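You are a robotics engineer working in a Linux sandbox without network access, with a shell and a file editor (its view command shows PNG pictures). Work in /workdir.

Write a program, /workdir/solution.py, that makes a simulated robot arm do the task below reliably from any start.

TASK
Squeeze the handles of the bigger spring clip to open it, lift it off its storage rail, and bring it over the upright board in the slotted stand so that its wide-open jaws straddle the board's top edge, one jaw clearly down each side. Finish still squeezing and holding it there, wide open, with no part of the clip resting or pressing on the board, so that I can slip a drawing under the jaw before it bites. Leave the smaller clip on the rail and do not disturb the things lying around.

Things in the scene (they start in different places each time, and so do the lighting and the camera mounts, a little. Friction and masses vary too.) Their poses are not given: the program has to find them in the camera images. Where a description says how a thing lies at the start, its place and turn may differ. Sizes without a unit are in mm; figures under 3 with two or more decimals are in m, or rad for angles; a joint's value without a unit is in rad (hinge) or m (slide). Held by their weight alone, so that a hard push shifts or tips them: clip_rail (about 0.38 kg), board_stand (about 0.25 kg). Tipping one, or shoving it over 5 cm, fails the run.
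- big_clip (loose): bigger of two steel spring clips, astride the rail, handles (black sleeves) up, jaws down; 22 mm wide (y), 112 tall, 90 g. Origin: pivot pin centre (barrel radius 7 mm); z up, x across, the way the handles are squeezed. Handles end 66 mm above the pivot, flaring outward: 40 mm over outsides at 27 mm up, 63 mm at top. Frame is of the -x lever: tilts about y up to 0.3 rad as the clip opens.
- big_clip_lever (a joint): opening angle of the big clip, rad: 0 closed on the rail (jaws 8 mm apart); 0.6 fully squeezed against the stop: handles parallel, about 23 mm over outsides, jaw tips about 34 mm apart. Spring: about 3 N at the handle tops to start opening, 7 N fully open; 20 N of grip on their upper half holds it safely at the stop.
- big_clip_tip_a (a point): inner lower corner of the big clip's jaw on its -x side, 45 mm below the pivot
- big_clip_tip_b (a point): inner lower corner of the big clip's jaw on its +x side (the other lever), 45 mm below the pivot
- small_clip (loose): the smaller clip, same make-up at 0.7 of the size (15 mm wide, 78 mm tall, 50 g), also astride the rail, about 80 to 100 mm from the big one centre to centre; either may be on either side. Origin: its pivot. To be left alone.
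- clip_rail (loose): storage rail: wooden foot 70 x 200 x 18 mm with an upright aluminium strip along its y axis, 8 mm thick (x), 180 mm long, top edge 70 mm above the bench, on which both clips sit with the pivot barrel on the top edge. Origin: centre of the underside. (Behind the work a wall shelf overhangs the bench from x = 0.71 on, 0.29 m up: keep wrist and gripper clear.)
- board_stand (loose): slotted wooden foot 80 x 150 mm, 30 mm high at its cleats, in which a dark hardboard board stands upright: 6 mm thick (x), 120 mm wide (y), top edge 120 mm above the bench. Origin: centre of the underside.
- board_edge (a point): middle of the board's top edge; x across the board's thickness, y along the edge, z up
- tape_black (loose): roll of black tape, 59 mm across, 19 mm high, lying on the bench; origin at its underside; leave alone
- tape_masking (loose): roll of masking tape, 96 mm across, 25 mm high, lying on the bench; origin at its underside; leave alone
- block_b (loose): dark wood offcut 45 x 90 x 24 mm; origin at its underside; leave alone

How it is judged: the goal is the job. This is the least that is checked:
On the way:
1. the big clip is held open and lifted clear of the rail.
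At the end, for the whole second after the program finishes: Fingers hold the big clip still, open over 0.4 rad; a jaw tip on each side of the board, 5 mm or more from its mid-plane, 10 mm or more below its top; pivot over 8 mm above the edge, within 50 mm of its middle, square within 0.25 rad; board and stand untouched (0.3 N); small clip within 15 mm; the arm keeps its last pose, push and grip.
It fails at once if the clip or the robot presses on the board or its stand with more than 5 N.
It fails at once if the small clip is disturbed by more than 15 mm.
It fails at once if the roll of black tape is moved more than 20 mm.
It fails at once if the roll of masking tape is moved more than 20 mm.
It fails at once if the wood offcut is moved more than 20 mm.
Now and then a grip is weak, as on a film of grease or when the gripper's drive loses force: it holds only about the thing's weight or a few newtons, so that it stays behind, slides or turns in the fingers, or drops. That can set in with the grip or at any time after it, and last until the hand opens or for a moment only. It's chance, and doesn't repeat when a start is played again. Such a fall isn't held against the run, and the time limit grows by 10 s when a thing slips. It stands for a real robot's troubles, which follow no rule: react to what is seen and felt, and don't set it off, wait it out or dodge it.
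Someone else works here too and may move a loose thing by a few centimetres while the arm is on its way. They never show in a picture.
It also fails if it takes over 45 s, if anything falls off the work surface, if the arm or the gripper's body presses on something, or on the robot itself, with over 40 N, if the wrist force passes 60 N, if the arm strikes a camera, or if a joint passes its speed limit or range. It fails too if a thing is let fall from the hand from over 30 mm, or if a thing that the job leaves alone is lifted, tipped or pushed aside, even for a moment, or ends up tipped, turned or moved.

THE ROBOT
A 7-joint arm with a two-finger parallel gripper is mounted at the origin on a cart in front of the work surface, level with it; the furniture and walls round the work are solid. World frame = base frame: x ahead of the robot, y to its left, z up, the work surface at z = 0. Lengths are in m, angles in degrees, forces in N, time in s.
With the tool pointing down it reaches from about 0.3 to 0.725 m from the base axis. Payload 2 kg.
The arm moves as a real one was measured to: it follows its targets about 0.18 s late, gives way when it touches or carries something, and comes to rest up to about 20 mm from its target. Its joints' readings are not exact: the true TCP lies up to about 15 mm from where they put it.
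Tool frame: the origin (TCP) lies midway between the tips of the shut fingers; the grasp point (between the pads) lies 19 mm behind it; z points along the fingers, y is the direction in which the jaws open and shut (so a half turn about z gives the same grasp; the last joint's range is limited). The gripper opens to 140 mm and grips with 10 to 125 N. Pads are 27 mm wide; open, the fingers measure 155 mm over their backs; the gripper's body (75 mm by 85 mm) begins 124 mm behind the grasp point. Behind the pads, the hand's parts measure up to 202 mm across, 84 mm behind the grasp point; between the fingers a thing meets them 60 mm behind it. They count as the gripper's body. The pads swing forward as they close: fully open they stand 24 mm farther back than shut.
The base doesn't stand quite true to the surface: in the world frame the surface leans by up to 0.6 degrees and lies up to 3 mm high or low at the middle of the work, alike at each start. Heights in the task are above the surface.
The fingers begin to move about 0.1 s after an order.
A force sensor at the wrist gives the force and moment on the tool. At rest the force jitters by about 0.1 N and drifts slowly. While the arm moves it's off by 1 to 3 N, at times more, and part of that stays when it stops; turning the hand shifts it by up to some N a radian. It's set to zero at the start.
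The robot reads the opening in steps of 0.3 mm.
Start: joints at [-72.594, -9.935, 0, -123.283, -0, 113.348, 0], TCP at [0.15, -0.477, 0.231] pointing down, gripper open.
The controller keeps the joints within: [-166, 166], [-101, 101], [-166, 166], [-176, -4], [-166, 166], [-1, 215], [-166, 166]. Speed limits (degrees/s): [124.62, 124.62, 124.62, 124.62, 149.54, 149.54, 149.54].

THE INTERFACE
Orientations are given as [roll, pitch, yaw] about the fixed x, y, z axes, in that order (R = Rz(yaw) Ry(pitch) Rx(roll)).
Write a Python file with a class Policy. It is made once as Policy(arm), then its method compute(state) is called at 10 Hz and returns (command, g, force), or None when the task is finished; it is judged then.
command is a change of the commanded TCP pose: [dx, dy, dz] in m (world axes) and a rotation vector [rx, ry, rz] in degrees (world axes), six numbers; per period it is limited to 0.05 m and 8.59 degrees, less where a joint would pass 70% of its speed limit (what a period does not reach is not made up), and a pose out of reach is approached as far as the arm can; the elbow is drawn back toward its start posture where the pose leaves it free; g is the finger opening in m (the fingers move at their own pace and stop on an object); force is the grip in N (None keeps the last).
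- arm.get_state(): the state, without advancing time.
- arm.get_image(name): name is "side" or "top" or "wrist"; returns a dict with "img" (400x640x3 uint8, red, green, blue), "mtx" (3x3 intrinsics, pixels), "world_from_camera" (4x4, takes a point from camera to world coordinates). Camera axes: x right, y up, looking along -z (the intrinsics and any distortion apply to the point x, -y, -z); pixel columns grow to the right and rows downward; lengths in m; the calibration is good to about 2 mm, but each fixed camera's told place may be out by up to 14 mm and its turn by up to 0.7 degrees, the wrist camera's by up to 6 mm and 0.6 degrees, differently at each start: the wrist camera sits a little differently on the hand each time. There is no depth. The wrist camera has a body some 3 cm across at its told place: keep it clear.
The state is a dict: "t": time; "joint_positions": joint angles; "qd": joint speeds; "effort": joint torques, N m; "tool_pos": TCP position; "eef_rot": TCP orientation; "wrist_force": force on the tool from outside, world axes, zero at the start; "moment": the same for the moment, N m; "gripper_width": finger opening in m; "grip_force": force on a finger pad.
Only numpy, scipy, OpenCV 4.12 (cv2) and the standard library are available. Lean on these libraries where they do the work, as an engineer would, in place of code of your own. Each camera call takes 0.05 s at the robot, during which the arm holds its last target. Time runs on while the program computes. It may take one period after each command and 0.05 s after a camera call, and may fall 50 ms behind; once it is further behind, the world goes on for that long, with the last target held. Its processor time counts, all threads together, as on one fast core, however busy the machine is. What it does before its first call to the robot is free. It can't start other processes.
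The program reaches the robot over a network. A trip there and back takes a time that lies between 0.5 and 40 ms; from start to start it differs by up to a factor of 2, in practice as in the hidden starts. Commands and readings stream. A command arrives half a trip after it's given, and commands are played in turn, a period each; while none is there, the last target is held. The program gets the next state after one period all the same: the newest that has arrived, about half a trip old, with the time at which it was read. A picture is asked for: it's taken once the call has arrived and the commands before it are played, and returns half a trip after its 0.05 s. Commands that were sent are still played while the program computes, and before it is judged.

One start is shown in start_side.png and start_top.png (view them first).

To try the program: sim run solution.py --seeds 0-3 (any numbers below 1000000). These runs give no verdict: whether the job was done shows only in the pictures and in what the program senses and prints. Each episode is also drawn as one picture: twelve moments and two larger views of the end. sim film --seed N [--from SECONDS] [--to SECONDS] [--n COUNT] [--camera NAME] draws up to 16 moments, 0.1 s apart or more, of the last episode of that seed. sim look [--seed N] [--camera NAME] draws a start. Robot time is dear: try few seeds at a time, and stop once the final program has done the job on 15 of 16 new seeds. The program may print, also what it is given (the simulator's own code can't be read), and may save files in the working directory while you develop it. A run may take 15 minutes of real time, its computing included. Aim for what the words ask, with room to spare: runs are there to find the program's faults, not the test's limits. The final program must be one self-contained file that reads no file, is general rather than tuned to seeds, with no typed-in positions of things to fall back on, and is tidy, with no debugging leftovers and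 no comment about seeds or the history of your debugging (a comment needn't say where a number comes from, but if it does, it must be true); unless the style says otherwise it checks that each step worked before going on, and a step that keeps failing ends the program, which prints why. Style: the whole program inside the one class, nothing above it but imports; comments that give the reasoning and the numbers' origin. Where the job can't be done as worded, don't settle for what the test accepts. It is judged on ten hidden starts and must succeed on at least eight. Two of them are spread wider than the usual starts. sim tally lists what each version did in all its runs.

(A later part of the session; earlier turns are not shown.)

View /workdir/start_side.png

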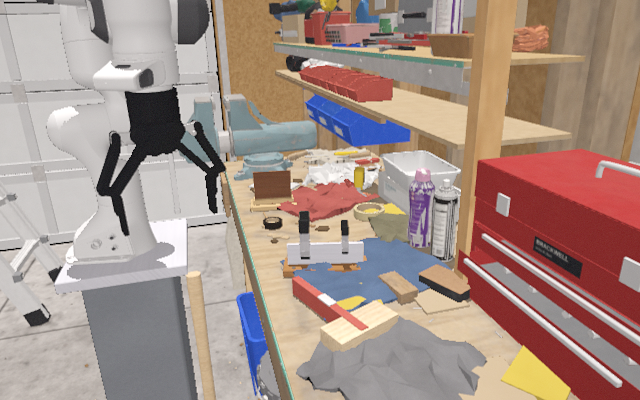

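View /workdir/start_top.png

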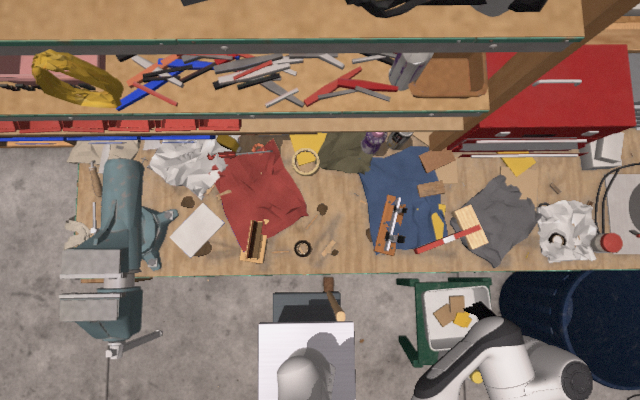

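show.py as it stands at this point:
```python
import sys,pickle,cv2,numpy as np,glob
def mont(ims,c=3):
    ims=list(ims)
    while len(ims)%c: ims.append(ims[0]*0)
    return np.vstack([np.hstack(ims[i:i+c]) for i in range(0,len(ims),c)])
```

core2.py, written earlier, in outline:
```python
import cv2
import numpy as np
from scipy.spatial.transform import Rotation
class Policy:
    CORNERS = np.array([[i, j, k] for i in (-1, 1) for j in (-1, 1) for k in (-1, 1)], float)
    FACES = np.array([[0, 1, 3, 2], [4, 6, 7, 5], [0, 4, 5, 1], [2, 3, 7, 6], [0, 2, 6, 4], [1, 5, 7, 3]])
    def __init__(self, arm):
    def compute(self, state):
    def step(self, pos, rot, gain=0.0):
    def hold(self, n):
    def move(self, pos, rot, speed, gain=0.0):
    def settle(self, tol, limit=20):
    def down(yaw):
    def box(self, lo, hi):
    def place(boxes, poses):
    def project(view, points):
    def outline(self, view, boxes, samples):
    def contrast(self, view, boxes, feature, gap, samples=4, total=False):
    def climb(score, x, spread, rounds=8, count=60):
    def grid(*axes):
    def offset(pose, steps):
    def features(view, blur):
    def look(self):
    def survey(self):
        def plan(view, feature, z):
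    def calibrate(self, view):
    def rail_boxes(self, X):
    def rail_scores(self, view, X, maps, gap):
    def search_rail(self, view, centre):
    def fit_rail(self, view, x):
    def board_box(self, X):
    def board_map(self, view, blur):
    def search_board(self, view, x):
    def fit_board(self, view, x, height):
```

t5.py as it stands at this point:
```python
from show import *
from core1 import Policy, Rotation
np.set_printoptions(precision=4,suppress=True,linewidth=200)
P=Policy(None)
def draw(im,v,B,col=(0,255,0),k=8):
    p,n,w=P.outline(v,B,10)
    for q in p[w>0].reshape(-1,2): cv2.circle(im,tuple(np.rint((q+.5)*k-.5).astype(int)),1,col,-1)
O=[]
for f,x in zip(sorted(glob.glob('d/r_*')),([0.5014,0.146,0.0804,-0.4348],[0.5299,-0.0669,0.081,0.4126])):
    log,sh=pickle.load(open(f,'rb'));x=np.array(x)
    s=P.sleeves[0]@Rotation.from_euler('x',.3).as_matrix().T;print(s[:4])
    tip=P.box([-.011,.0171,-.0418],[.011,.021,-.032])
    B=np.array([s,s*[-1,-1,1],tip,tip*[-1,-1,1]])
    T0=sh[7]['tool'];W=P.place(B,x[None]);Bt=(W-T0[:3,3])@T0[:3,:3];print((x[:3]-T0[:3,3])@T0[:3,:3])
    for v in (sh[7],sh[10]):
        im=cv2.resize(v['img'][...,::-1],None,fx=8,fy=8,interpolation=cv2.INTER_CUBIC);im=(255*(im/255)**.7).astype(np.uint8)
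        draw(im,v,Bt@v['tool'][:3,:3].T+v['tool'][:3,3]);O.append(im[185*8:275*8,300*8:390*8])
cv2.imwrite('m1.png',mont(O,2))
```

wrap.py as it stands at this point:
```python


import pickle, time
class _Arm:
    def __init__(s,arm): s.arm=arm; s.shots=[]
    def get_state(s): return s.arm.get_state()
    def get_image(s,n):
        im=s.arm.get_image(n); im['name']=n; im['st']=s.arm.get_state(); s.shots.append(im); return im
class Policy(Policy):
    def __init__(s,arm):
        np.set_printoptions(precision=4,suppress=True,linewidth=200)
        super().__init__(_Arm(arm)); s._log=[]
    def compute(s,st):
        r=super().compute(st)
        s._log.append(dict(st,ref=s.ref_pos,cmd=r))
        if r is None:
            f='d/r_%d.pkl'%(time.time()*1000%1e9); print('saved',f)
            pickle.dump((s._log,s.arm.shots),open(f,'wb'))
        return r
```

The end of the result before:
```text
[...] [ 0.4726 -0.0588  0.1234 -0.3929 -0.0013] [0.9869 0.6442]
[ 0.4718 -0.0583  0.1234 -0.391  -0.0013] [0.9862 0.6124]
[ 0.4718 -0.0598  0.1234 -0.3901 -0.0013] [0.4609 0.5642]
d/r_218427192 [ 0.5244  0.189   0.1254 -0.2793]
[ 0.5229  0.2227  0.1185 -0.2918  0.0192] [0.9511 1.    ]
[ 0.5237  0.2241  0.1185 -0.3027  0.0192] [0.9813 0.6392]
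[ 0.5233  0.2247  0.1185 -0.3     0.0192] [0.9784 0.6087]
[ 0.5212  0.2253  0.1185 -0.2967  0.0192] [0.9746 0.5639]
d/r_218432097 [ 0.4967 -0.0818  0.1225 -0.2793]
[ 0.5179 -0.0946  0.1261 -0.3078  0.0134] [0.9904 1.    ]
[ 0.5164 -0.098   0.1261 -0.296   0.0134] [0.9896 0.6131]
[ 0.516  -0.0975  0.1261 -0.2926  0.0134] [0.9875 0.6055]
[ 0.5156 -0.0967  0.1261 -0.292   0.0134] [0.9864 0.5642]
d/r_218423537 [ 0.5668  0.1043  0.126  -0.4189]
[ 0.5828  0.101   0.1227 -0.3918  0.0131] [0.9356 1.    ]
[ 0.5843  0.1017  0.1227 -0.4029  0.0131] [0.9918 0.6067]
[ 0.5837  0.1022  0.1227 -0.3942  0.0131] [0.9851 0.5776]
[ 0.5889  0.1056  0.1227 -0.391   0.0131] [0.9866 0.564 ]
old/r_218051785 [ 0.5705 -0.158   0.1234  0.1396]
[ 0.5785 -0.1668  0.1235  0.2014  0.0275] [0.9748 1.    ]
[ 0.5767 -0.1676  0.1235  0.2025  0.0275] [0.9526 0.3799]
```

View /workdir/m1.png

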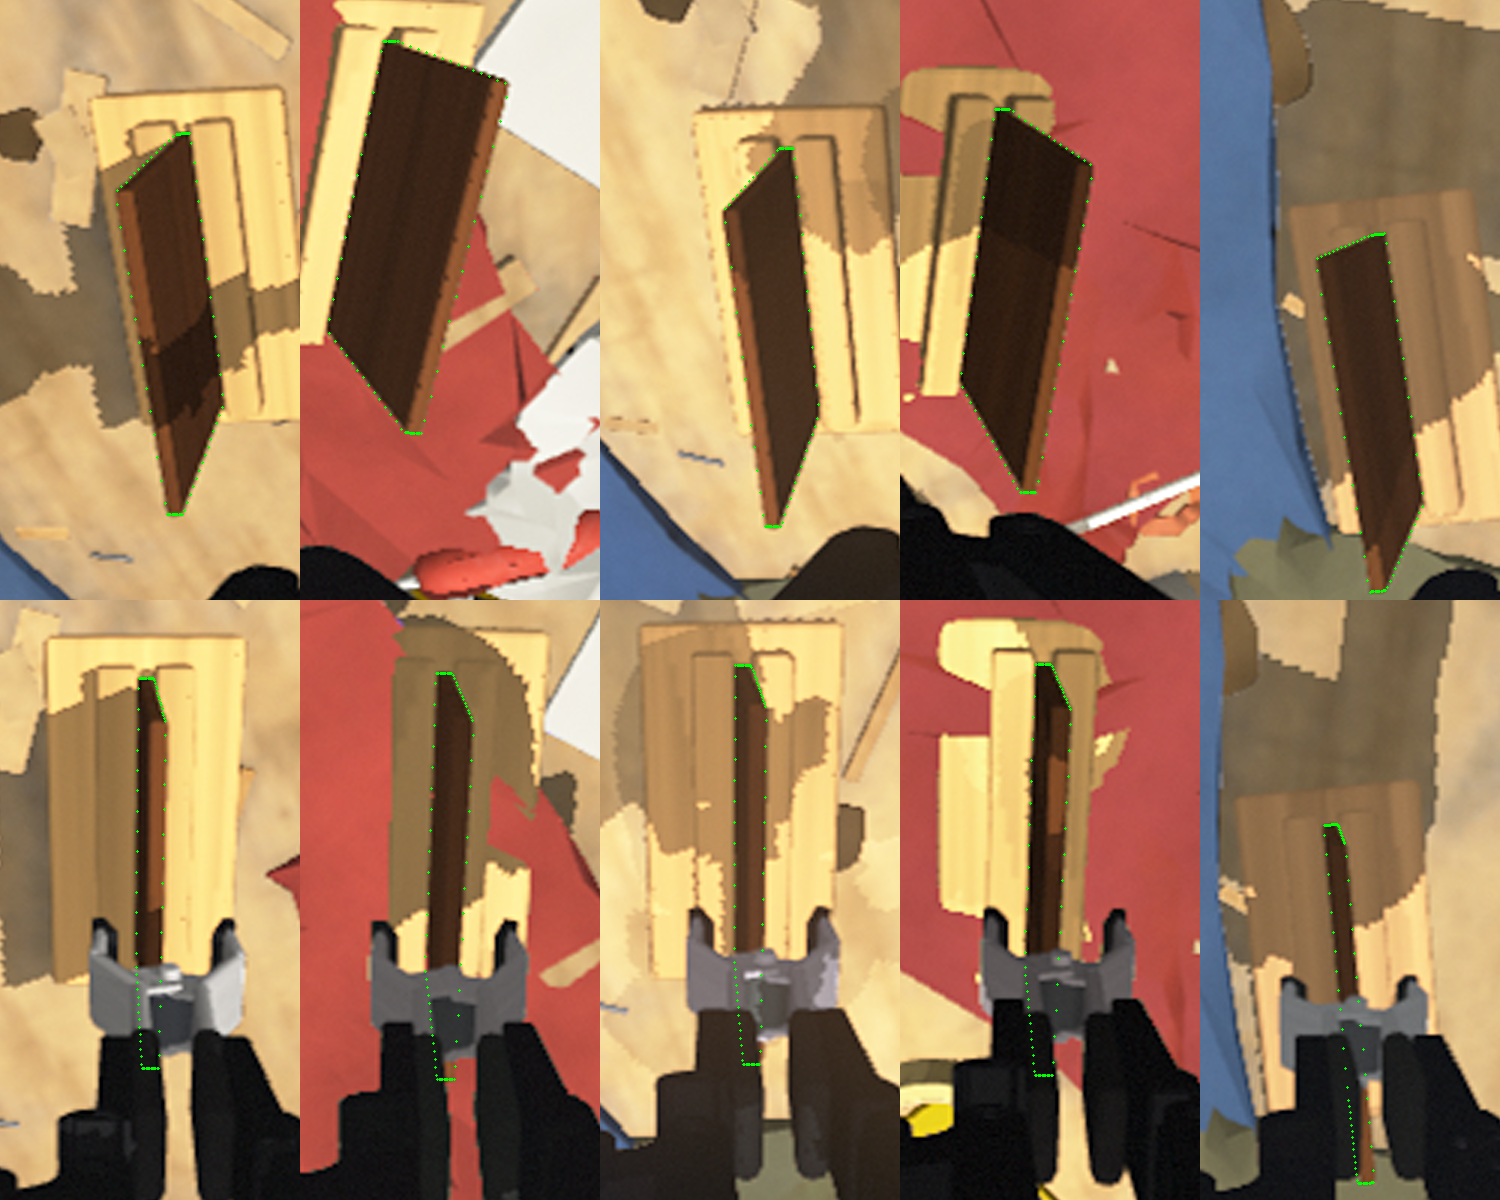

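```bash
cd /workdir; cat > t5.py <<'E'
from show import *
from core2 import Policy, Rotation
np.set_printoptions(precision=4,suppress=True,linewidth=200)
P=Policy(None)
def draw(im,v,B,col=(0,255,0),k=6):
    p,n,w=P.outline(v,B,10)
    for q in p[w>0].reshape(-1,2): cv2.circle(im,tuple(np.rint((q+.5)*k-.5).astype(int)),1,col,-1)
def pair(b): return np.array([b,b*[-1,-1,1]])
def model(p):
    return (np.r_[pair(P.box([-p[0],p[1],p[2]],[p[0],.0095,p[3]]))],pair(P.box([-p[4],p[5],p[6]],[p[4],p[7],p[6]+.010])),
      np.r_[pair(P.box([-.011,p[8],p[9]],[.011,p[10],-.005])),P.box([-p[12],-.012,p[11]],[p[12],.012,.005])[None]])
def hold(B,X):
    c,s=np.cos(X[:,3,None,None]),np.sin(X[:,3,None,None]);x,y,z=np.moveaxis(B,-1,0)
    return np.stack([c*x-s*z,-y+0*c,-s*x-c*z],-1)+X[:,None,None,:3]
D=[]
for f,g in (('218432440',[-.014,0,.0334]),('218427192',[-.0085,0,.0303]),('218432097',[-.012,0,.0333]),('218423537',[-.0082,0,.0311])):
    log,sh=pickle.load(open(f'd/r_{f}.pkl','rb'))
    for j in (6,9,11):
        v=sh[j];D.append([dict(mtx=v['mtx'],world_from_camera=np.linalg.inv(v['tool'])@v['world_from_camera'],img=v['img']),np.r_[g,-.21],None,g[2]])
def sc(d,X,p,gap):
    m=model(p);return P.contrast(d[0],hold(m[0],X),d[2][0],gap,8)+P.contrast(d[0],hold(m[1],X),d[2][0],gap)+P.contrast(d[0],hold(m[2],X),d[2][1],gap)
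p=np.array([.011,.004,.035,.072,.009,.0165,-.042,.020,.018,-.028,.0225,-.008,.011])
for it in range(3):
    for d in D:
        d[2]=P.features(d[0],1 if it==0 else .6)
        d[1]=P.climb(lambda X:sc(d,X,p,2 if it==0 else 1)-((X[:,3]+.21)/.2)**2,d[1],[.002,.001,1e-6,.03],12)
    p=P.climb(lambda Q:np.array([sum(sc(d,d[1][None],q,1)[0] for d in D) for q in Q]),p,np.r_[1e-6,.001,.001,1e-6,.001,.001,1e-6,[.001]*6],12,60);print(p)
O=[]
for d in D:
    print(d[1],sc(d,d[1][None],p,1))
    im=cv2.resize(d[0]['img'][...,::-1],None,fx=6,fy=6,interpolation=cv2.INTER_CUBIC);im=(255*(im/255)**.7).astype(np.uint8)
    for m,c in zip(model(p),((0,255,0),(0,255,255),(255,0,0))): draw(im,d[0],hold(m,d[1][None]),c)
    O.append(im[165*6:280*6,300*6:380*6])
cv2.imwrite('m1.png',mont(O[0::3]+O[2::3],4))
E
python3 t5.py
```

View /workdir/m1.png

```text
[ 0.011   0.0038  0.0369  0.072   0.007   0.0149 -0.042   0.0214  0.0138 -0.028   0.0206 -0.008   0.0116]
[ 0.011   0.0038  0.0369  0.072   0.006   0.0145 -0.042   0.0215  0.0142 -0.0302  0.0206 -0.0065  0.0127]
[ 0.011   0.0038  0.037   0.072   0.0055  0.0145 -0.042   0.0215  0.0141 -0.029   0.0205 -0.0057  0.0127]
[-0.0138 -0.0004  0.0334 -0.2197] [1.338]
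[-0.0137 -0.0004  0.0334 -0.2187] [1.3451]
[-0.0137 -0.0005  0.0334 -0.2187] [1.3077]
[-0.0101 -0.      0.0303 -0.2222] [1.0063]
[-0.0099  0.0001  0.0303 -0.214 ] [1.3083]
[-0.01    0.0002  0.0303 -0.2134] [1.3338]
[-0.0112 -0.0001  0.0333 -0.2056] [1.2732]
[-0.0113 -0.0001  0.0333 -0.2078] [1.3083]
[-0.0112 -0.0001  0.0333 -0.2041] [1.2741]
[-0.0089 -0.0001  0.0311 -0.2052] [1.2521]
[-0.0088 -0.0001  0.0311 -0.2025] [1.3474]
[-0.0088 -0.      0.0311 -0.2052] [1.3615]
```

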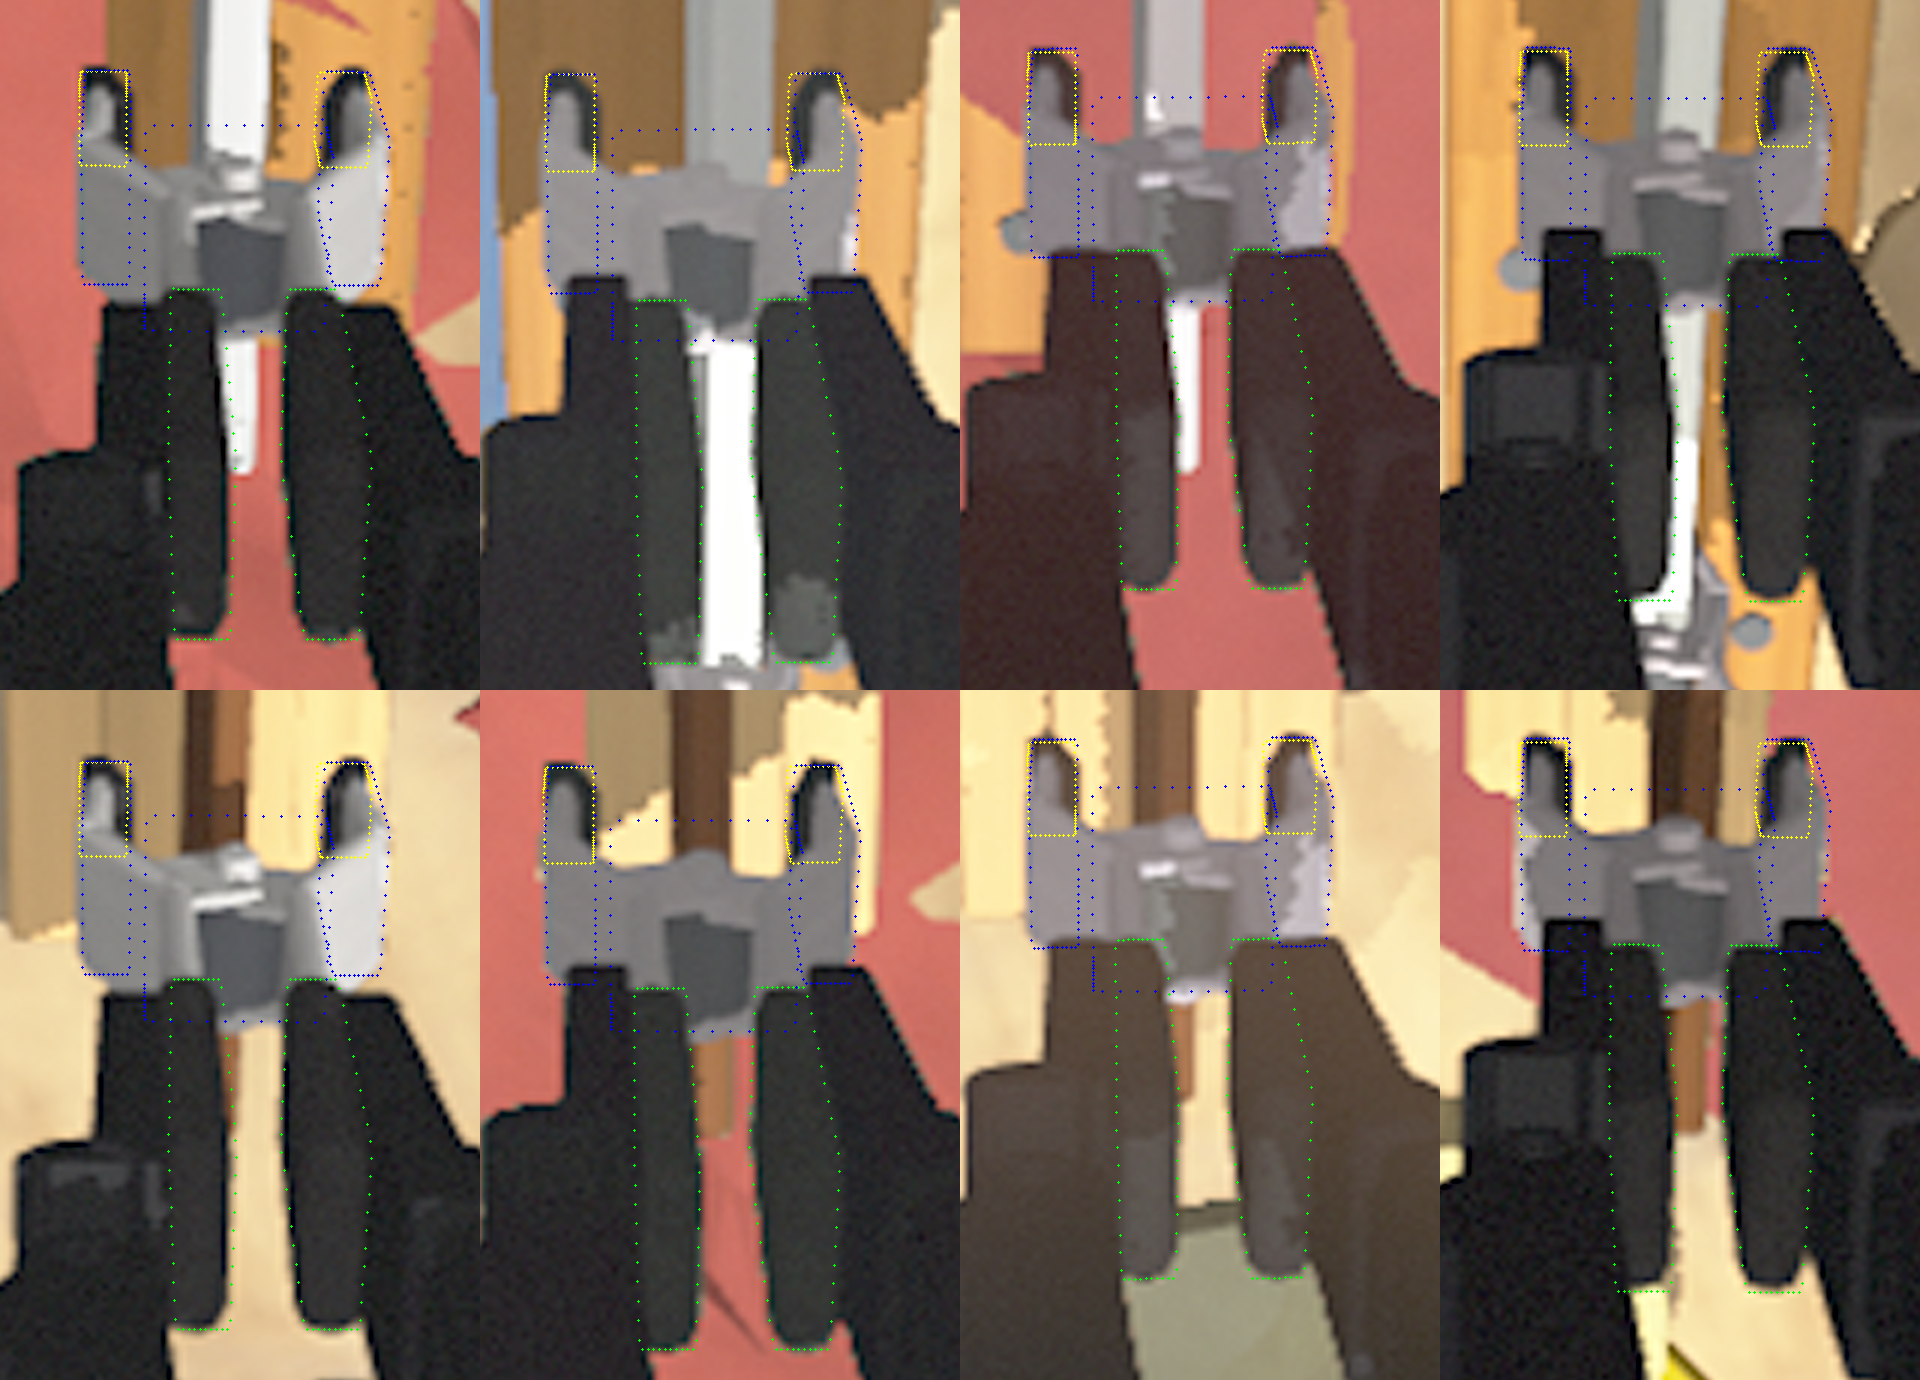

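```bash
cd /workdir; cat > solution.py <<'E'
import cv2
import numpy as np
from scipy.spatial.transform import Rotation


class Policy:
    """Takes the big spring clip off its rail and holds it wide open astride the board.

    The fixed cameras only say roughly where rail and board are. Everything that needs millimetres
    is measured with the wrist camera, close up, because that cancels the error of the joint
    readings. Things are located by fitting the outlines of boxes of known size to the picture.

    A pose is [x, y, z, yaw], then any shape terms. A thing's own x runs along the rail or the
    board's edge, y across it, z up. Units are m, rad, N and s.
    """

    # The hand leans 12 degrees toward the robot. That draws the wrist 5 cm back from the shelves
    # and lets the wrist camera see past the fingers to the jaws.
    LEAN = 0.21
    # Twice the 20 N that holds the clip at its stop.
    GRIP_FORCE = 40.0
    # Finger opening read with the clip at its stop (measured: 19.8 to 20.4 mm).
    SQUEEZED = 0.020
    # TCP above the pivot before squeezing. The handle tops rise as they close and push the arm up
    # by some 6 mm, which leaves the pads on the sleeves.
    GRASP_HEIGHT = 0.027
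    # Pivot above the board's edge. The open jaws reach 42 mm below the pivot and the barrel 7 mm:
    # hovering leaves 18 mm under the tips; at the end the tips are 22 mm down, the barrel 13 mm up.
    CARRY, HOVER, STRADDLE = 0.075, 0.060, 0.020
    # Board edge (120 mm) above the pivot of the clip on the rail (70 + 7 mm).
    EDGE_OVER_PIVOT = 0.043

    CORNERS = np.array([[i, j, k] for i in (-1, 1) for j in (-1, 1) for k in (-1, 1)], float)
    FACES = np.array([[0, 1, 3, 2], [4, 6, 7, 5], [0, 4, 5, 1], [2, 3, 7, 6], [0, 2, 6, 4], [1, 5, 7, 3]])

    class Failed(Exception):
        """A step keeps failing; the program ends."""

    class Slipped(Exception):
        """The clip no longer sits in the fingers as it was gripped."""

    class Moved(Exception):
        """The thing being approached is not where it was last seen."""

    def __init__(self, arm):
        cv2.setNumThreads(1)
        self.arm = arm
        self.job = None
        self.opening = 0.14
        self.watching = False
        self.ticks = 0
        # Each box edge as (corner, corner, face on one side, face on the other).
        self.edges = np.array([(a, b, i, j) for i, f in enumerate(self.FACES)
                               for a, b in zip(f, np.roll(f, -1)) if a < b
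                               for j, g in enumerate(self.FACES) if j != i and a in g and b in g])
        # Sizes from the task. The strip is placed relative to the big clip's pivot; of the board,
        # 90 mm show above the cleats.
        self.strip = self.box([-0.09, -0.004, -0.059], [0.09, 0.004, -0.007])[None]
        self.plate = self.box([-0.06, -0.003, -0.09], [0.06, 0.003, 0.0])[None]
        # The big clip's visible parts about its pivot, as measured in wrist pictures:
        # the flaring sleeves when shut; sleeves, black tips and steel jaws when open.
        sleeve = self.box([-0.011, 0, 0], [0.011, 0, 0])
        sleeve[:, 1:] = ([0.0187, 0.031] + (self.CORNERS[:, 2:] > 0) * [0.0113, 0.035]
                         + (self.CORNERS[:, 1:2] < 0) * [-0.005, 0.0016])
        self.shut_sleeves = self.pair(sleeve)
        self.open_sleeves = self.pair(self.box([-0.011, 0.0038, 0.037], [0.011, 0.0095, 0.072]))
        self.open_tips = self.pair(self.box([-0.0055, 0.0145, -0.042], [0.0055, 0.0215, -0.032]))
        self.open_jaws = self.pair(self.box([-0.011, 0.014, -0.029], [0.011, 0.0205, -0.005]))

    def compute(self, state):
        self.state = state
        self.pos = np.array(state["tool_pos"])
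        self.rot = Rotation.from_euler("xyz", state["eef_rot"], degrees=True)
        if self.job is None:
            self.targets = [(self.pos, self.rot)] * 3
            self.job = self.run()
        try:
            return next(self.job), self.opening, self.GRIP_FORCE
        except StopIteration:
            return None
        except self.Failed as why:
            print(f"Giving up at {state['t']:.1f} s: {why}")
            return None

    # ------------------------------------------------------------------ the job

    def run(self):
        tool = np.eye(4)
        tool[:3, :3], tool[:3, 3] = self.rot.as_matrix(), self.pos
        self.mount = self.told_mount = np.linalg.inv(tool) @ self.arm.get_image("wrist")["world_from_camera"]
        self.rail, self.board = self.survey()
        for _ in range(4):
            try:
                yield from self.retry(self.reach_clip, "the big clip could not be located on its rail")
                yield from self.squeeze_and_lift()
                yield from self.retry(self.straddle_board, "the jaws could not be lined up with the board")
                return
            except self.Slipped as why:
                print(f"Slip at {self.state['t']:.1f} s: {why}")
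                yield from self.let_go()
        raise self.Failed("the clip keeps slipping")

    def retry(self, action, complaint):
        """Repeats an approach whose goal was shifted or misjudged, backing straight up first."""
        for _ in range(4):
            try:
                return (yield from action())
            except self.Moved as why:
                print(f"Looking again at {self.state['t']:.1f} s: {why}")
                yield from self.rise()
        raise self.Failed(complaint)

    def reach_clip(self):
        """Ends with the open fingers centred on the big clip's handles."""
        # From here the whole rail lies in the picture, between the wide-open fingers.
        self.opening = 0.14
        centre = self.shifted(self.rail, self.rail[4])
        yield from self.move(self.shifted(centre, -0.02, 0, 0.145)[:3], self.hand(centre[3]), 0.3)
        yield from self.wait(4)
        view = self.look()
        self.calibrate(view)
        self.fit_rail(view, self.search_rail(view, centre))
        # 100 mm leaves 18 mm beside each handle. The first stop is 19 mm above the handle tops.
        self.opening = 0.1
        for height in (0.085, self.GRASP_HEIGHT, self.GRASP_HEIGHT, self.GRASP_HEIGHT):
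            # 2 mm ahead of the pivot, the leaning pads cross the middle of the sleeves.
            yield from self.move(self.shifted(self.rail, 0.002, 0, height)[:3], self.hand(self.rail[3]), 0.1)
            yield from self.settle([0.004, 0.0015, 0.003] if height == self.GRASP_HEIGHT else [0.006, 0.004, 0.006])
            self.fit_rail(self.look(), self.rail)
            if (abs(self.relative(self.rail, self.pos) - [0.002, 0, self.GRASP_HEIGHT]) < [0.005, 0.0025, 0.004]).all():
                return
        raise self.Moved("the fingers are not centred on the handles")

    def squeeze_and_lift(self):
        # Closing at 80 mm/s lets the arm give way without jolting the rail.
        for self.opening in np.arange(0.07, 0.01, -0.008):
            yield from self.wait(1)
        self.opening = 0.0
        yield from self.wait(4)
        # The barrel still rests on the rail, which fixes how far out of the fingers the pivot is.
        x, _, z = self.rot.inv().apply(self.rail[:3] - self.pos)
        self.grip = np.array([x + 0.003, 0, z, -self.LEAN])
        self.feel_grip()
        self.grip = self.first_grip = self.fit_grip(self.look(), fresh=True)
        self.watching = True
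        self.board[2] = self.rail[2] + self.EDGE_OVER_PIVOT
        yield from self.rise()

    def straddle_board(self):
        """Ends with the open jaws at rest, one down each side of the board."""
        # From 100 mm to one side, the board's whole face shows and its length gives its distance.
        side = np.sign(self.relative(self.board, self.rail[:3])[1])
        lookout = self.shifted(self.board, 0, 0.1 * side, self.CARRY)
        yield from self.move(*self.holding(lookout), 0.16)
        yield from self.wait(3)
        self.measure_board(self.look())
        for height in (self.HOVER,) * 3:
            yield from self.move(*self.holding(self.shifted(self.board, 0, 0, height)), 0.1)
            yield from self.settle([0.006, 0.002, 0.004])
            if self.lined_up(height, [0.01, 0.003, 0.006]):
                break
        else:
            raise self.Moved("the jaws are not over the board")
        # The jaws clear the board by 11 mm a side, so it is watched all the way down.
        free_force = self.state["wrist_force"]
        for height in (self.STRADDLE,) * 3:
            for command in self.move(*self.holding(self.shifted(self.board, 0, 0, height)), 0.04):
                yield command
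                self.track_board(self.look())
                self.feel_contact(free_force)
            for command in self.settle([0.006, 0.0015, 0.002]):
                yield command
                self.feel_contact(free_force)
            yield from self.wait(3)
            if self.lined_up(height, [0.01, 0.003, 0.004]):
                return
        raise self.Moved("the jaws are not centred on the board")

    def lined_up(self, height, tolerance):
        """Looks at clip and board in one picture: is the pivot `height` above the edge's middle?"""
        view = self.look()
        self.check_grip(view)
        self.track_board(view)
        pivot = (view["tool"] @ np.r_[self.grip[:3], 1])[:3]
        return (abs(self.relative(self.board, pivot) - [0, 0, height]) < tolerance).all()

    def let_go(self):
        """After a slip: sets the clip back on its rail if it is still in the fingers, and opens."""
        self.watching = False
        raise self.Failed("slip")
        yield

    def rise(self):
        """Straight up, until a held clip's jaws are 33 mm above the board and the small clip."""
        top = self.rail[2] + self.EDGE_OVER_PIVOT + self.CARRY + 0.035
        pos, rot = self.targets[-1]
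        yield from self.move(np.r_[pos[:2], max(top, pos[2])], rot, 0.1)
        yield from self.wait(1)

    # ------------------------------------------------------------------ watching the grip

    def feel_grip(self):
        width, force = self.state["gripper_width"], self.state["grip_force"]
        # 3 mm more opening is the clip closing by 0.04 rad; 3 mm less means it has left the pads.
        if abs(width - self.SQUEEZED) > 0.003 or force < 0.4 * self.GRIP_FORCE:
            raise self.Slipped(f"fingers {width * 1000:.0f} mm apart, gripping with {force:.0f} N")

    def check_grip(self, view):
        self.grip = self.fit_grip(view)
        slide, turn = np.linalg.norm((self.grip - self.first_grip)[:3]), self.grip[3] - self.first_grip[3]
        if slide > 0.005 or abs(turn) > 0.08:
            raise self.Slipped(f"the clip slid {slide * 1000:.0f} mm and turned {turn:.2f} rad in the fingers")

    def feel_contact(self, free_force):
        # Half the 5 N the board may take, and above the 1 N or so that slow motion shows.
        if np.linalg.norm(self.state["wrist_force"] - free_force) > 2.5:
            raise self.Moved("the clip touched something")

    # ------------------------------------------------------------------ motion

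    def hand(self, yaw):
        """Hand orientation that closes the fingers across a rail or board lying along `yaw`."""
        return Rotation.from_euler("xyz", [np.pi, -self.LEAN, yaw])

    def holding(self, pose):
        """TCP position and orientation that put the held clip upright with its pivot at `pose`."""
        rot = Rotation.from_euler("xyz", [np.pi, self.grip[3], pose[3]])
        return pose[:3] - rot.apply(self.grip[:3]), rot

    def tick(self, pos, rot, gain=0.0):
        """One control period toward a target. `gain` integrates away the arm's offset from the
        target of three periods ago, which is how far it trails; clipping limits the wind-up."""
        (due_pos, due_rot), (last_pos, last_rot) = self.targets[0], self.targets[-1]
        shift = pos - last_pos + gain * np.clip(due_pos - self.pos, -0.008, 0.008)
        turn = (rot * last_rot.inv()).as_rotvec() + gain * np.clip((due_rot * self.rot.inv()).as_rotvec(), -0.025, 0.025)
        self.targets = self.targets[1:] + [(pos, rot)]
        yield np.r_[shift, np.degrees(turn)]
        self.ticks += 1
        if self.watching:
            self.feel_grip()
            if self.ticks % 3 == 0:
                self.check_grip(self.look())

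    def wait(self, periods):
        for _ in range(periods):
            yield from self.tick(*self.targets[-1])

    def move(self, pos, rot, speed):
        """Straight line with a smooth start and stop, at a mean `speed` and at most 0.7 rad/s."""
        start_pos, start_rot = self.targets[-1]
        turn = (rot * start_rot.inv()).as_rotvec()
        periods = int(np.ceil(10 * max(np.linalg.norm(pos - start_pos) / speed, np.linalg.norm(turn) / 0.7, 0.2)))
        for u in np.arange(1, periods + 1) / periods:
            u = u * u * (3 - 2 * u)
            yield from self.tick(start_pos + u * (pos - start_pos), Rotation.from_rotvec(u * turn) * start_rot)

    def settle(self, tolerance):
        """Works off joint friction, for 2 s at most, until the TCP is within `tolerance` (tool axes)."""
        yield from self.wait(3)
        pos, rot = self.targets[-1]
        for _ in range(20):
            if (abs(rot.inv().apply(self.pos - pos)) < tolerance).all():
                break
            yield from self.tick(pos, rot, gain=0.22)
        yield from self.wait(2)

    # ------------------------------------------------------------------ finding things

    def look(self):
        """A wrist picture with the hand's pose and the calibrated camera pose."""
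        view = self.arm.get_image("wrist")
        view["tool"] = view["world_from_camera"] @ np.linalg.inv(self.told_mount)
        view["world_from_camera"] = view["tool"] @ self.mount
        return view

    def survey(self):
        """Rough poses (to about 3 cm) of rail and board, from the fixed cameras."""
        top, side = self.arm.get_image("top"), self.arm.get_image("side")
        cell = 0.004
        xs, ys = np.arange(0.25, 0.78, cell), np.arange(-0.5, 0.5, cell)
        floor = self.grid(xs, ys)

        def plan(view, feature, z):
            uv = self.project(view, np.c_[floor, np.full(len(floor), z)])
            return cv2.remap(feature, uv.reshape(len(xs), -1, 2), None, cv2.INTER_LINEAR)

        # From the side the board is a brown patch: darker than its surroundings, less red than cloth.
        r, g, b = cv2.split(side["img"].astype(np.float32))
        around = cv2.blur((r + g + b) / 3, (81, 81)) + 1
        brown = np.clip([(0.95 - g / around) / 0.3, (r - b - 10) / 15, (70 - r + g) / 20, (r - g - 8) / 10], 0, 1).prod(0)
        # Each cue is mapped onto the bench at the height of the part it shows. Logarithms make
        # differences the same in light and shade.
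        img = top["img"].astype(np.float32) + 20
        maps = [plan(top, np.log(img.min(2)), 0.07),
                cv2.blur(plan(top, np.clip((110 - img.max(2)) / 40, 0, 1), 0.125), (4, 4)),
                plan(top, np.log(img[..., 1]), 0.09),
                plan(top, np.clip(np.log(img[..., 0] / img[..., 2]) / 0.4, 0, 1), 0.09),
                np.mean([plan(side, brown, z) for z in np.linspace(0.045, 0.105, 5)], 0),
                np.pad(np.ones((len(xs) - 40, len(ys) - 20), np.float32), ((20, 20), (10, 10)))]
        found = [(0, None), (0, None)]
        for yaw in np.radians(np.arange(-88, 90, 4)):
            # Turned so that a thing lying along `yaw` runs down a column.
            turn = cv2.getRotationMatrix2D((len(ys) / 2, len(xs) / 2), -np.degrees(yaw), 1)
            turn[1, 2] += (len(ys) - len(xs)) / 2
            white, black, light, warm, face, reach = (
                cv2.warpAffine(m, turn, (len(ys), len(ys)), borderMode=cv2.BORDER_REPLICATE) for m in maps)
            # The rail is a pale line 180 mm long with black handles 24 mm to both sides of it.
            ridge = np.clip(white - np.maximum(np.roll(white, 5, 1), np.roll(white, -5, 1)), 0, 0.6)
            handles = cv2.dilate(np.minimum(np.roll(black, 6, 1), np.roll(black, -6, 1)), np.ones((31, 1)))
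            rail = cv2.blur(ridge, (1, 43)) * (0.3 + handles)
            # The board is a dark line 120 mm long between pale cleats, under that brown patch.
            flanks = [np.maximum(np.roll(light, 3 * s, 1), np.roll(light, 5 * s, 1)) for s in (1, -1)]
            groove = np.clip(np.minimum(*flanks) - light, 0, 0.8) * warm
            board = cv2.blur(groove, (1, 27)) * (0.1 + cv2.blur(face, (1, 25)))
            for i, (score, z) in enumerate(((rail, 0.077), (board, 0.12))):
                _, peak, _, at = cv2.minMaxLoc(score * reach)
                if peak > found[i][0]:
                    col, row = cv2.invertAffineTransform(turn) @ [*at, 1]
                    found[i] = (peak, np.array([xs[0] + cell * row, ys[0] + cell * col, z, yaw, 0]))
        # The real things scored 0.3 to 0.9.
        if min(peak for peak, _ in found) < 0.12:
            raise self.Failed("the rail or the board does not show in the fixed cameras")
        return [pose for _, pose in found]

    def calibrate(self, view):
        """Finds how the wrist camera really sits on the hand, from the open pads' outlines."""
        # Pads: 27 mm wide, 24 mm back when fully open (task); 7.5 mm thick (from the pictures).
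        half = self.state["gripper_width"] / 2
        pads = self.pair(self.box([-0.0135, half, -0.054], [0.0135, half + 0.0075, -0.024]))
        told = dict(view, world_from_camera=self.told_mount)
        x = np.zeros(4)
        for gap, blur, spread in ((5, 3, 0.004), (2, 1, 0.0015), (1, 0.6, 0.0005)):
            dark, _ = self.features(view, blur)
            x = self.climb(lambda xs: self.match(told, self.place(pads, xs), dark, gap, 6),
                           x, spread * np.array([1, 1, 1, 2]), 10)
        # 6 mm and 0.6 degrees of mounting error cannot shift the pads by more than 10 mm.
        if abs(x[:3]).max() > 0.01:
            raise self.Moved("the fingers do not show where they should")
        error = np.eye(4)
        error[:3, :3], error[:3, 3] = Rotation.from_euler("z", x[3]).as_matrix(), x[:3]
        self.mount = np.linalg.inv(error) @ self.told_mount
        view["world_from_camera"] = view["tool"] @ self.mount

    def rail_boxes(self, poses):
        """A rail pose is the big clip's, then the offsets of the strip's middle and the small clip."""
        big = np.repeat(self.shut_sleeves[None], len(poses), 0)
        strip = np.repeat(self.strip[None], len(poses), 0)
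        small = 0.7 * big - [0, 0, 0.3 * 0.007]
        strip[..., 0] += poses[:, 4, None, None]
        small[..., 0] += poses[:, 5, None, None]
        return [self.place(part, poses) for part in (big, small, strip)]

    def rail_scores(self, view, poses, dark, grey, gap):
        big, small, strip = self.rail_boxes(poses)
        return np.array([self.match(view, big, dark, gap), self.match(view, small, dark, gap),
                         self.match(view, strip, grey, gap, 10)])

    def search_rail(self, view, centre):
        """Wide search, part by part: the big clip's sleeves, the strip under them, the small clip."""
        dark, grey = self.features(view, 2)
        poses = self.shifted(centre, *self.grid(np.arange(-0.12, 0.12, 0.004), np.arange(-0.07, 0.07, 0.003)).T)
        best = poses[self.match(view, self.place(self.shut_sleeves, poses), dark, 3, 2).argmax()]
        turn, middle = self.grid(np.arange(-0.35, 0.35, 0.02), np.arange(-0.08, 0.08, 0.003)).T
        poses = np.c_[self.shifted(best, 0 * turn, 0, 0, turn), middle, middle]
        best = poses[self.match(view, self.rail_boxes(poses)[2], grey, 3, 6).argmax()]
        poses = np.array([np.r_[best[:5], best[4] + s] for s in np.arange(-0.085, 0.085, 0.002) if abs(best[4] + s) > 0.03])
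        best = poses[self.match(view, self.rail_boxes(poses)[1], dark, 3).argmax()]
        return self.climb(lambda xs: self.rail_scores(view, xs, dark, grey, 3).sum(0),
                          best, [0.003, 0.002, 0.007, 0.015, 0.003, 0.003])

    def fit_rail(self, view, pose):
        # The strip counts most: its length gives the distance.
        for gap, blur, spread in ((2, 1.2, 0.002), (1, 0.6, 0.0007)):
            dark, grey = self.features(view, blur)
            pose = self.climb(lambda xs: [1, 0.5, 1.5] @ self.rail_scores(view, xs, dark, grey, gap),
                              pose, spread * np.array([1, 1, 2, 5, 1, 1]))
        big, small, strip = self.rail_scores(view, pose[None], dark, grey, 1.5)[:, 0]
        self.note("rail", pose, big, small, strip)
        if big < 0.55 or small < 0.3 or strip < 0.2:
            raise self.Moved("rail and clips do not match the picture")
        self.rail = pose

    def fit_grip(self, view, fresh=False):
        """The held clip's pivot in the tool frame and its pitch. When `fresh`, the distance out of
        the fingers is known; later the clip can only have slid along itself and turned."""
        in_tool = dict(view, world_from_camera=self.mount)
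        dark, grey = self.features(view, 0.8)

        def score(grips):
            c, s = np.cos(grips[:, 3, None, None]), np.sin(grips[:, 3, None, None])
            total = 0
            for part, feature in ((self.open_sleeves, dark), (self.open_tips, dark), (self.open_jaws, grey)):
                x, y, z = np.moveaxis(part, -1, 0)
                boxes = np.stack([c * x - s * z, 0 * c - y, -s * x - c * z], -1) + grips[:, None, None, :3]
                total = total + self.match(in_tool, boxes, feature, 1.5, 5)
            return total / 3

        def slid(steps):
            # The turn is about the middle of the sleeves, 55 mm above the pivot.
            old = self.first_grip[3]
            slide, new = steps[:, 0], old + steps[:, 1]
            x = slide * np.sin(old) + 0.055 * (np.sin(new) - np.sin(old))
            z = slide * np.cos(old) + 0.055 * (np.cos(new) - np.cos(old))
            return self.first_grip + np.c_[x, 0 * x, z, new - old]

        if fresh:
            grips = self.grip + self.grid(np.arange(-0.012, 0.012, 0.001), [0], [0], np.arange(-0.15, 0.15, 0.02))
            grip = self.climb(score, grips[score(grips).argmax()], [0.001, 0.001, 1e-6, 0.01])
        else:
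            grips = slid(self.grid(np.arange(-0.002, 0.004, 0.001), np.arange(-0.02, 0.021, 0.01)))
            if score(grips).max() < 0.75 * self.grip_score:
                grips = slid(self.grid(np.arange(-0.01, 0.04, 0.0015), np.arange(-0.6, 0.6, 0.025)))
            grip = grips[score(grips).argmax()]
        quality = score(grip[None])[0]
        self.note("grip", grip, quality)
        if fresh:
            self.grip_score = quality
        if quality < 0.2:
            raise self.Slipped("the open clip does not show between the fingers")
        return grip

    def board_box(self, poses):
        """A board pose ends in a sideways slope: the hand's tilt is known only to a degree or two."""
        plate = np.repeat(self.plate[None], len(poses), 0)
        plate[..., 1] += poses[:, 4, None, None] * plate[..., 2]
        return self.place(plate, poses)

    def board_map(self, view, blur):
        """High where the picture looks like hardboard, NaN where hand and clip hide the bench."""
        # Measured in light and shade alike: the board has hue 0.37 and log(r/g) 0.45, wood over 0.5
        # and under 0.3, red cloth a hue of 0.1. Even its lit edge is darker than 100.
        r, g, b = cv2.split(cv2.GaussianBlur(view["img"], (0, 0), 0.5).astype(np.float32) + 1)
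        hue = (g - b) / np.maximum(r - b, 1)
        unlike = (np.clip((abs(hue - 0.37) - 0.06) / 0.1, 0, 1) + np.clip((0.42 - np.log(r / g)) / 0.2, 0, 1)
                  + np.clip(((r + g) / 2 - 95) / 60, 0, 1.5))
        feature = cv2.GaussianBlur(-unlike, (0, 0), blur)
        # Boxes round clip, pads, knuckles and links, in the tool frame.
        in_tool = dict(view, world_from_camera=self.mount)
        for x, y, back, front in ((self.grip[0] + 0.042 * np.sin(self.grip[3]) - 0.009, 0.024, 0, self.grip[2] + 0.044),
                                  (-0.016, 0.02, -0.06, 0), (-0.018, 0.027, -0.09, -0.055), (-0.016, 0.04, -0.15, -0.08)):
            corners = self.project(in_tool, self.box([x, -y, back], [0.016, y, front]))
            cv2.fillConvexPoly(feature, cv2.convexHull(np.rint(corners).astype(np.int32)), np.nan)
        return feature

    def board_score(self, view, poses, feature, gap, samples):
        """Matched outline less unmatched outline, and how much outline shows (both in pixels).
        Each edge counts 20 pixels extra, since the short ones alone fix the board lengthwise."""
        step, length = self.edge_steps(view, self.board_box(poses), feature, gap, samples)
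        weight = (length + 20 * (length > 0))[..., None] / samples
        return np.nansum((step - 0.35) * weight, (1, 2, 3)), (np.isfinite(step) * weight).sum((1, 2, 3))

    def board_quality(self, view, pose, feature):
        score, shown = self.board_score(view, pose[None], feature, 1.5, 16)
        return score[0] / max(shown[0], 100) + 0.35

    def measure_board(self, view):
        """Wide search for the board, then a fit of its full pose."""
        feature = self.board_map(view, 1.5)
        along, across, turn = self.grid(np.arange(-0.06, 0.061, 0.005), np.arange(-0.069, 0.07, 0.003),
                                        np.arange(-0.28, 0.29, 0.07)).T
        poses = np.c_[self.shifted(self.board, along, across, 0, turn), 0 * turn]
        pose = poses[self.board_score(view, poses, feature, 2.5, 4)[0].argmax()]
        for gap, blur, spread in ((2.5, 1.5, 0.003), (2, 0.8, 0.002), (1, 0.3, 0.0007)):
            feature = self.board_map(view, blur)
            pose = self.climb(lambda xs: self.board_score(view, xs, feature, gap, 16)[0],
                              pose, spread * np.array([1, 1, 2, 8, 5]), 10)
        # The edge's height is also known from the rail's, but for the bench's lean and the readings'
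        # error over that distance: a check on the fit, and a third of the answer.
        expected = self.rail[2] + self.EDGE_OVER_PIVOT
        quality = self.board_quality(view, pose, feature)
        self.note("board", pose, quality, expected)
        if quality < 0.65 or abs(pose[2] - expected) > 0.016:
            raise self.Moved("the board does not match the picture")
        pose[2] += (expected - pose[2]) / 3
        self.board = pose

    def track_board(self, view):
        """Refines the board's place and direction from above, where its height cannot be judged."""
        feature = self.board_map(view, 0.6)
        pose = self.climb(lambda xs: self.board_score(view, xs, feature, 1.5, 12)[0],
                          self.board, [0.002, 0.002, 1e-7, 0.012, 1e-7])
        quality = self.board_quality(view, pose, feature)
        self.note("track", pose, quality, self.relative(pose, (view["tool"] @ np.r_[self.grip[:3], 1])[:3]))
        if quality < 0.75 or abs(self.relative(self.board, pose[:3])[1]) > 0.006:
            raise self.Moved("the board is not where it was")
        self.board = pose

    def note(self, *args):
        pass

    # ------------------------------------------------------------------ outline fitting

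    @staticmethod
    def features(view, blur):
        """Darkness (sleeves, fingers) and greyness (metal), scaled so that a clear edge is about 1."""
        r, g, b = cv2.split(cv2.GaussianBlur(view["img"], (0, 0), blur).astype(np.float32))
        high, low = cv2.max(cv2.max(r, g), b), cv2.min(cv2.min(r, g), b)
        return -high / 80, (low - high) / 60

    def edge_steps(self, view, boxes, feature, gap, samples):
        """For boxes[pose, box, corner]: at points along each edge, how much higher the feature is
        `gap` pixels inside the outline than outside (-1 to 1); and each edge's length in the outline.
        Only differences are used, so shadows and glare matter little."""
        uv = self.project(view, boxes)
        d1 = uv[..., self.FACES[:, 2], :] - uv[..., self.FACES[:, 0], :]
        d2 = uv[..., self.FACES[:, 3], :] - uv[..., self.FACES[:, 1], :]
        facing = (d1[..., 0] * d2[..., 1] < d1[..., 1] * d2[..., 0]).astype(np.float32)
        # An edge is on the outline where a face turned to the camera meets one turned away.
        side = facing[..., self.edges[:, 2]] - facing[..., self.edges[:, 3]]
        start = uv[..., self.edges[:, 0], :]
        run = uv[..., self.edges[:, 1], :] - start
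        length = np.hypot(run[..., 0], run[..., 1]) + 1e-6
        outward = (np.stack([-run[..., 1], run[..., 0]], -1) * (side / length)[..., None])[..., None, :]
        points = start[..., None, :] + run[..., None, :] * (np.arange(samples, dtype=np.float32)[:, None] + 0.5) / samples
        inner, outer = (cv2.remap(feature, (points + d * outward).reshape(len(boxes), -1, 2), None,
                                  cv2.INTER_LINEAR, borderMode=cv2.BORDER_REPLICATE) for d in (-gap, gap))
        return np.tanh(inner - outer).reshape(points.shape[:-1]), length * abs(side)

    def match(self, view, boxes, feature, gap, samples=4):
        """Mean edge step per pose. Edges count up to 20 pixels each, so that short ends have a say."""
        step, length = self.edge_steps(view, boxes, feature, gap, samples)
        weight = np.minimum(length, 20)
        return (step.mean(-1) * weight).sum((1, 2)) / weight.sum((1, 2))

    @staticmethod
    def climb(score, x, spread, rounds=8):
        """Cross-entropy search for a maximum near x. It scores 60 poses per array operation, which
        is what keeps a fit to a few hundredths of a second."""
        rng = np.random.default_rng(0)
        shape = np.diag(spread)
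        for _ in range(rounds):
            tries = x + rng.standard_normal((60, len(x))) @ shape
            tries[0] = x
            best = tries[np.argsort(-score(tries))[:10]]
            shape = np.linalg.cholesky(0.4 * shape.T @ shape + 0.6 * (best - x).T @ (best - x) / len(best)).T
            x = best.mean(0)
        return x

    # ------------------------------------------------------------------ geometry

    def box(self, low, high):
        low, high = np.array(low), np.array(high)
        return (low + high) / 2 + self.CORNERS * (high - low) / 2

    @staticmethod
    def pair(box):
        """A box and its twin, half a turn about z away."""
        return np.array([box, box * [-1, -1, 1]])

    @staticmethod
    def grid(*axes):
        return np.stack(np.meshgrid(*axes, indexing="ij"), -1).reshape(-1, len(axes))

    @staticmethod
    def place(boxes, poses):
        c, s = np.cos(poses[:, 3, None, None]), np.sin(poses[:, 3, None, None])
        x, y, z = np.moveaxis(boxes, -1, 0)
        return np.stack([c * x - s * y, s * x + c * y, z + 0 * c], -1) + poses[:, None, None, :3]

    @staticmethod
    def shifted(pose, along, across=0, up=0, turn=0):
        """The pose moved in its own axes; arrays of steps give an array of poses."""
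        c, s = np.cos(pose[3]), np.sin(pose[3])
        return pose[:4] + np.stack(np.broadcast_arrays(c * along - s * across, s * along + c * across, up, turn), -1)

    @staticmethod
    def relative(pose, point):
        """A world point in the pose's own axes."""
        return Rotation.from_euler("z", -pose[3]).apply(point - pose[:3])

    @staticmethod
    def project(view, points):
        pose, k = view["world_from_camera"], view["mtx"]
        c = (points - pose[:3, 3]) @ pose[:3, :3]
        return np.stack([k[0, 2] - k[0, 0] * c[..., 0] / c[..., 2],
                         k[1, 2] + k[1, 1] * c[..., 1] / c[..., 2]], -1).astype(np.float32)
E
cat > wrap.py <<'E'


import pickle, time
class _Arm:
    def __init__(s,arm): s.arm=arm; s.shots=[]
    def get_state(s): return s.arm.get_state()
    def get_image(s,n):
        im=s.arm.get_image(n); im['name']=n; im['st']=s.arm.get_state(); s.shots.append(im); return im
class Policy(Policy):
    def __init__(s,arm):
        np.set_printoptions(precision=4,suppress=True,linewidth=200)
        super().__init__(_Arm(arm)); s._log=[]; s._notes=[]
    def note(s,*a): s._notes.append((len(s.arm.shots)-1,round(s.state['t'],2))+tuple(np.array(x) if not isinstance(x,str) else x for x in a))
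    def compute(s,st):
        r=super().compute(st)
        s._log.append(dict(st,ref=s.targets[-1][0],cmd=r))
        if r is None:
            for k in ('rail','board','grip','track'):
                N=[n for n in s._notes if n[2]==k]
                if N: print(k,len(N),'minq %.2f'%min(float(n[4]) for n in N),*N[-1][3:])
            s.arm.get_image('side'); s.arm.get_image('top')
            f='d/r_%d.pkl'%(time.time()*1000%1e9); print('saved',f)
            pickle.dump((s._log,s.arm.shots,s._notes),open(f,'wb'))
        return r
E
mv d/r_* old/; cat solution.py wrap.py > dev.py; sim run dev.py --seeds 2-5
```

```text
seed 2: ran (30.33 s, 0.46 s of it while the program computed)
  peaks (forces smoothed over 0.04 s; joint_speed as a share of its limit): {'wrist_N': 6.59, 'joint_speed': 0.38}; upsets: ['board_stand was moved 19 mm at 18.3 s']
  printed:
    Looking again at 18.4 s: the board is not where it was
    rail 3 minq 0.90 [ 0.5324  0.2375  0.0789 -0.3575 -0.0426 -0.0899] 0.8984672 0.8322003 0.8028028
    board 2 minq 0.99 [ 0.4904 -0.0652  0.1257 -0.4043  0.0004] 0.9876335960735956 0.12189149434930377
    grip 51 minq 0.49 [-0.0135 -0.0003  0.0321 -0.2198] 0.55943245
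    track 24 minq 0.58 [ 0.4874 -0.067   0.1244 -0.3941  0.0004] 0.9830334963150202 [-0.0019 -0.0024  0.0172]
    saved d/r_218911935.pkl
seed 3: ran (19.57 s, 0.55 s of it while the program computed)
  peaks (forces smoothed over 0.04 s; joint_speed as a share of its limit): {'wrist_N': 5.98, 'joint_speed': 0.3}; upsets: ['board_stand was moved 25 mm at 10.5 s']
  printed:
    rail 3 minq 0.85 [ 0.4464 -0.2096  0.0825  0.0723  0.0478  0.0869] 0.8634238 0.8395775 0.38249168
    board 1 minq 0.95 [ 0.5233  0.2229  0.1177 -0.2922  0.0225] 0.9485989899803828 0.1254936178321206
    grip 30 minq 0.44 [-0.0095 -0.      0.0309 -0.2227] 0.55165577
    track 13 minq 0.95 [ 0.5224  0.2252  0.1203 -0.3044  0.0225] 0.9593982810895716 [0.0023 0.0004 0.0196]
    saved d/r_218842721.pkl
seed 4: ran (21.31 s, 0.34 s of it while the program computed)
  peaks (forces smoothed over 0.04 s; joint_speed as a share of its limit): {'wrist_N': 6.36, 'joint_speed': 0.41}
  printed:
    rail 3 minq 0.83 [ 0.4904  0.1722  0.08   -0.3686 -0.0365 -0.0874] 0.8444298 0.8104086 0.7867999
    board 1 minq 0.99 [ 0.5185 -0.0952  0.1258 -0.305   0.0117] 0.9932023129090678 0.12298001294921483
    grip 29 minq 0.47 [-0.0108  0.0004  0.0322 -0.2044] 0.5438852
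    track 14 minq 0.95 [ 0.516  -0.0975  0.1248 -0.2944  0.0117] 0.9758013704910808 [-0.0005  0.0002  0.0207]
    saved d/r_218854796.pkl
seed 5: ran (17.23 s, 0.57 s of it while the program computed)
  peaks (forces smoothed over 0.04 s; joint_speed as a share of its limit): {'wrist_N': 7.43, 'joint_speed': 0.32}
  printed:
    rail 3 minq 0.81 [ 0.4652 -0.1062  0.0828 -0.1841  0.0508  0.087 ] 0.8962147 0.7308202 0.6011234
    board 1 minq 0.94 [ 0.5831  0.101   0.1222 -0.3911  0.0141] 0.9407878817054884 0.1257849413095892
    grip 25 minq 0.48 [-0.0089 -0.0003  0.0334 -0.2112] 0.5631657
    track 13 minq 0.97 [ 0.5838  0.1024  0.1234 -0.4037  0.0141] 0.9810602639542454 [ 0.0007 -0.0008  0.0194]
    saved d/r_218845250.pkl
seed 2 drawn, picture: /workdir/pics/film_28_2.png
seed 3 drawn, picture: /workdir/pics/film_28_3.png
seed 4 drawn, picture: /workdir/pics/film_28_4.png
seed 5 drawn, picture: /workdir/pics/film_28_5.png
4 run
```

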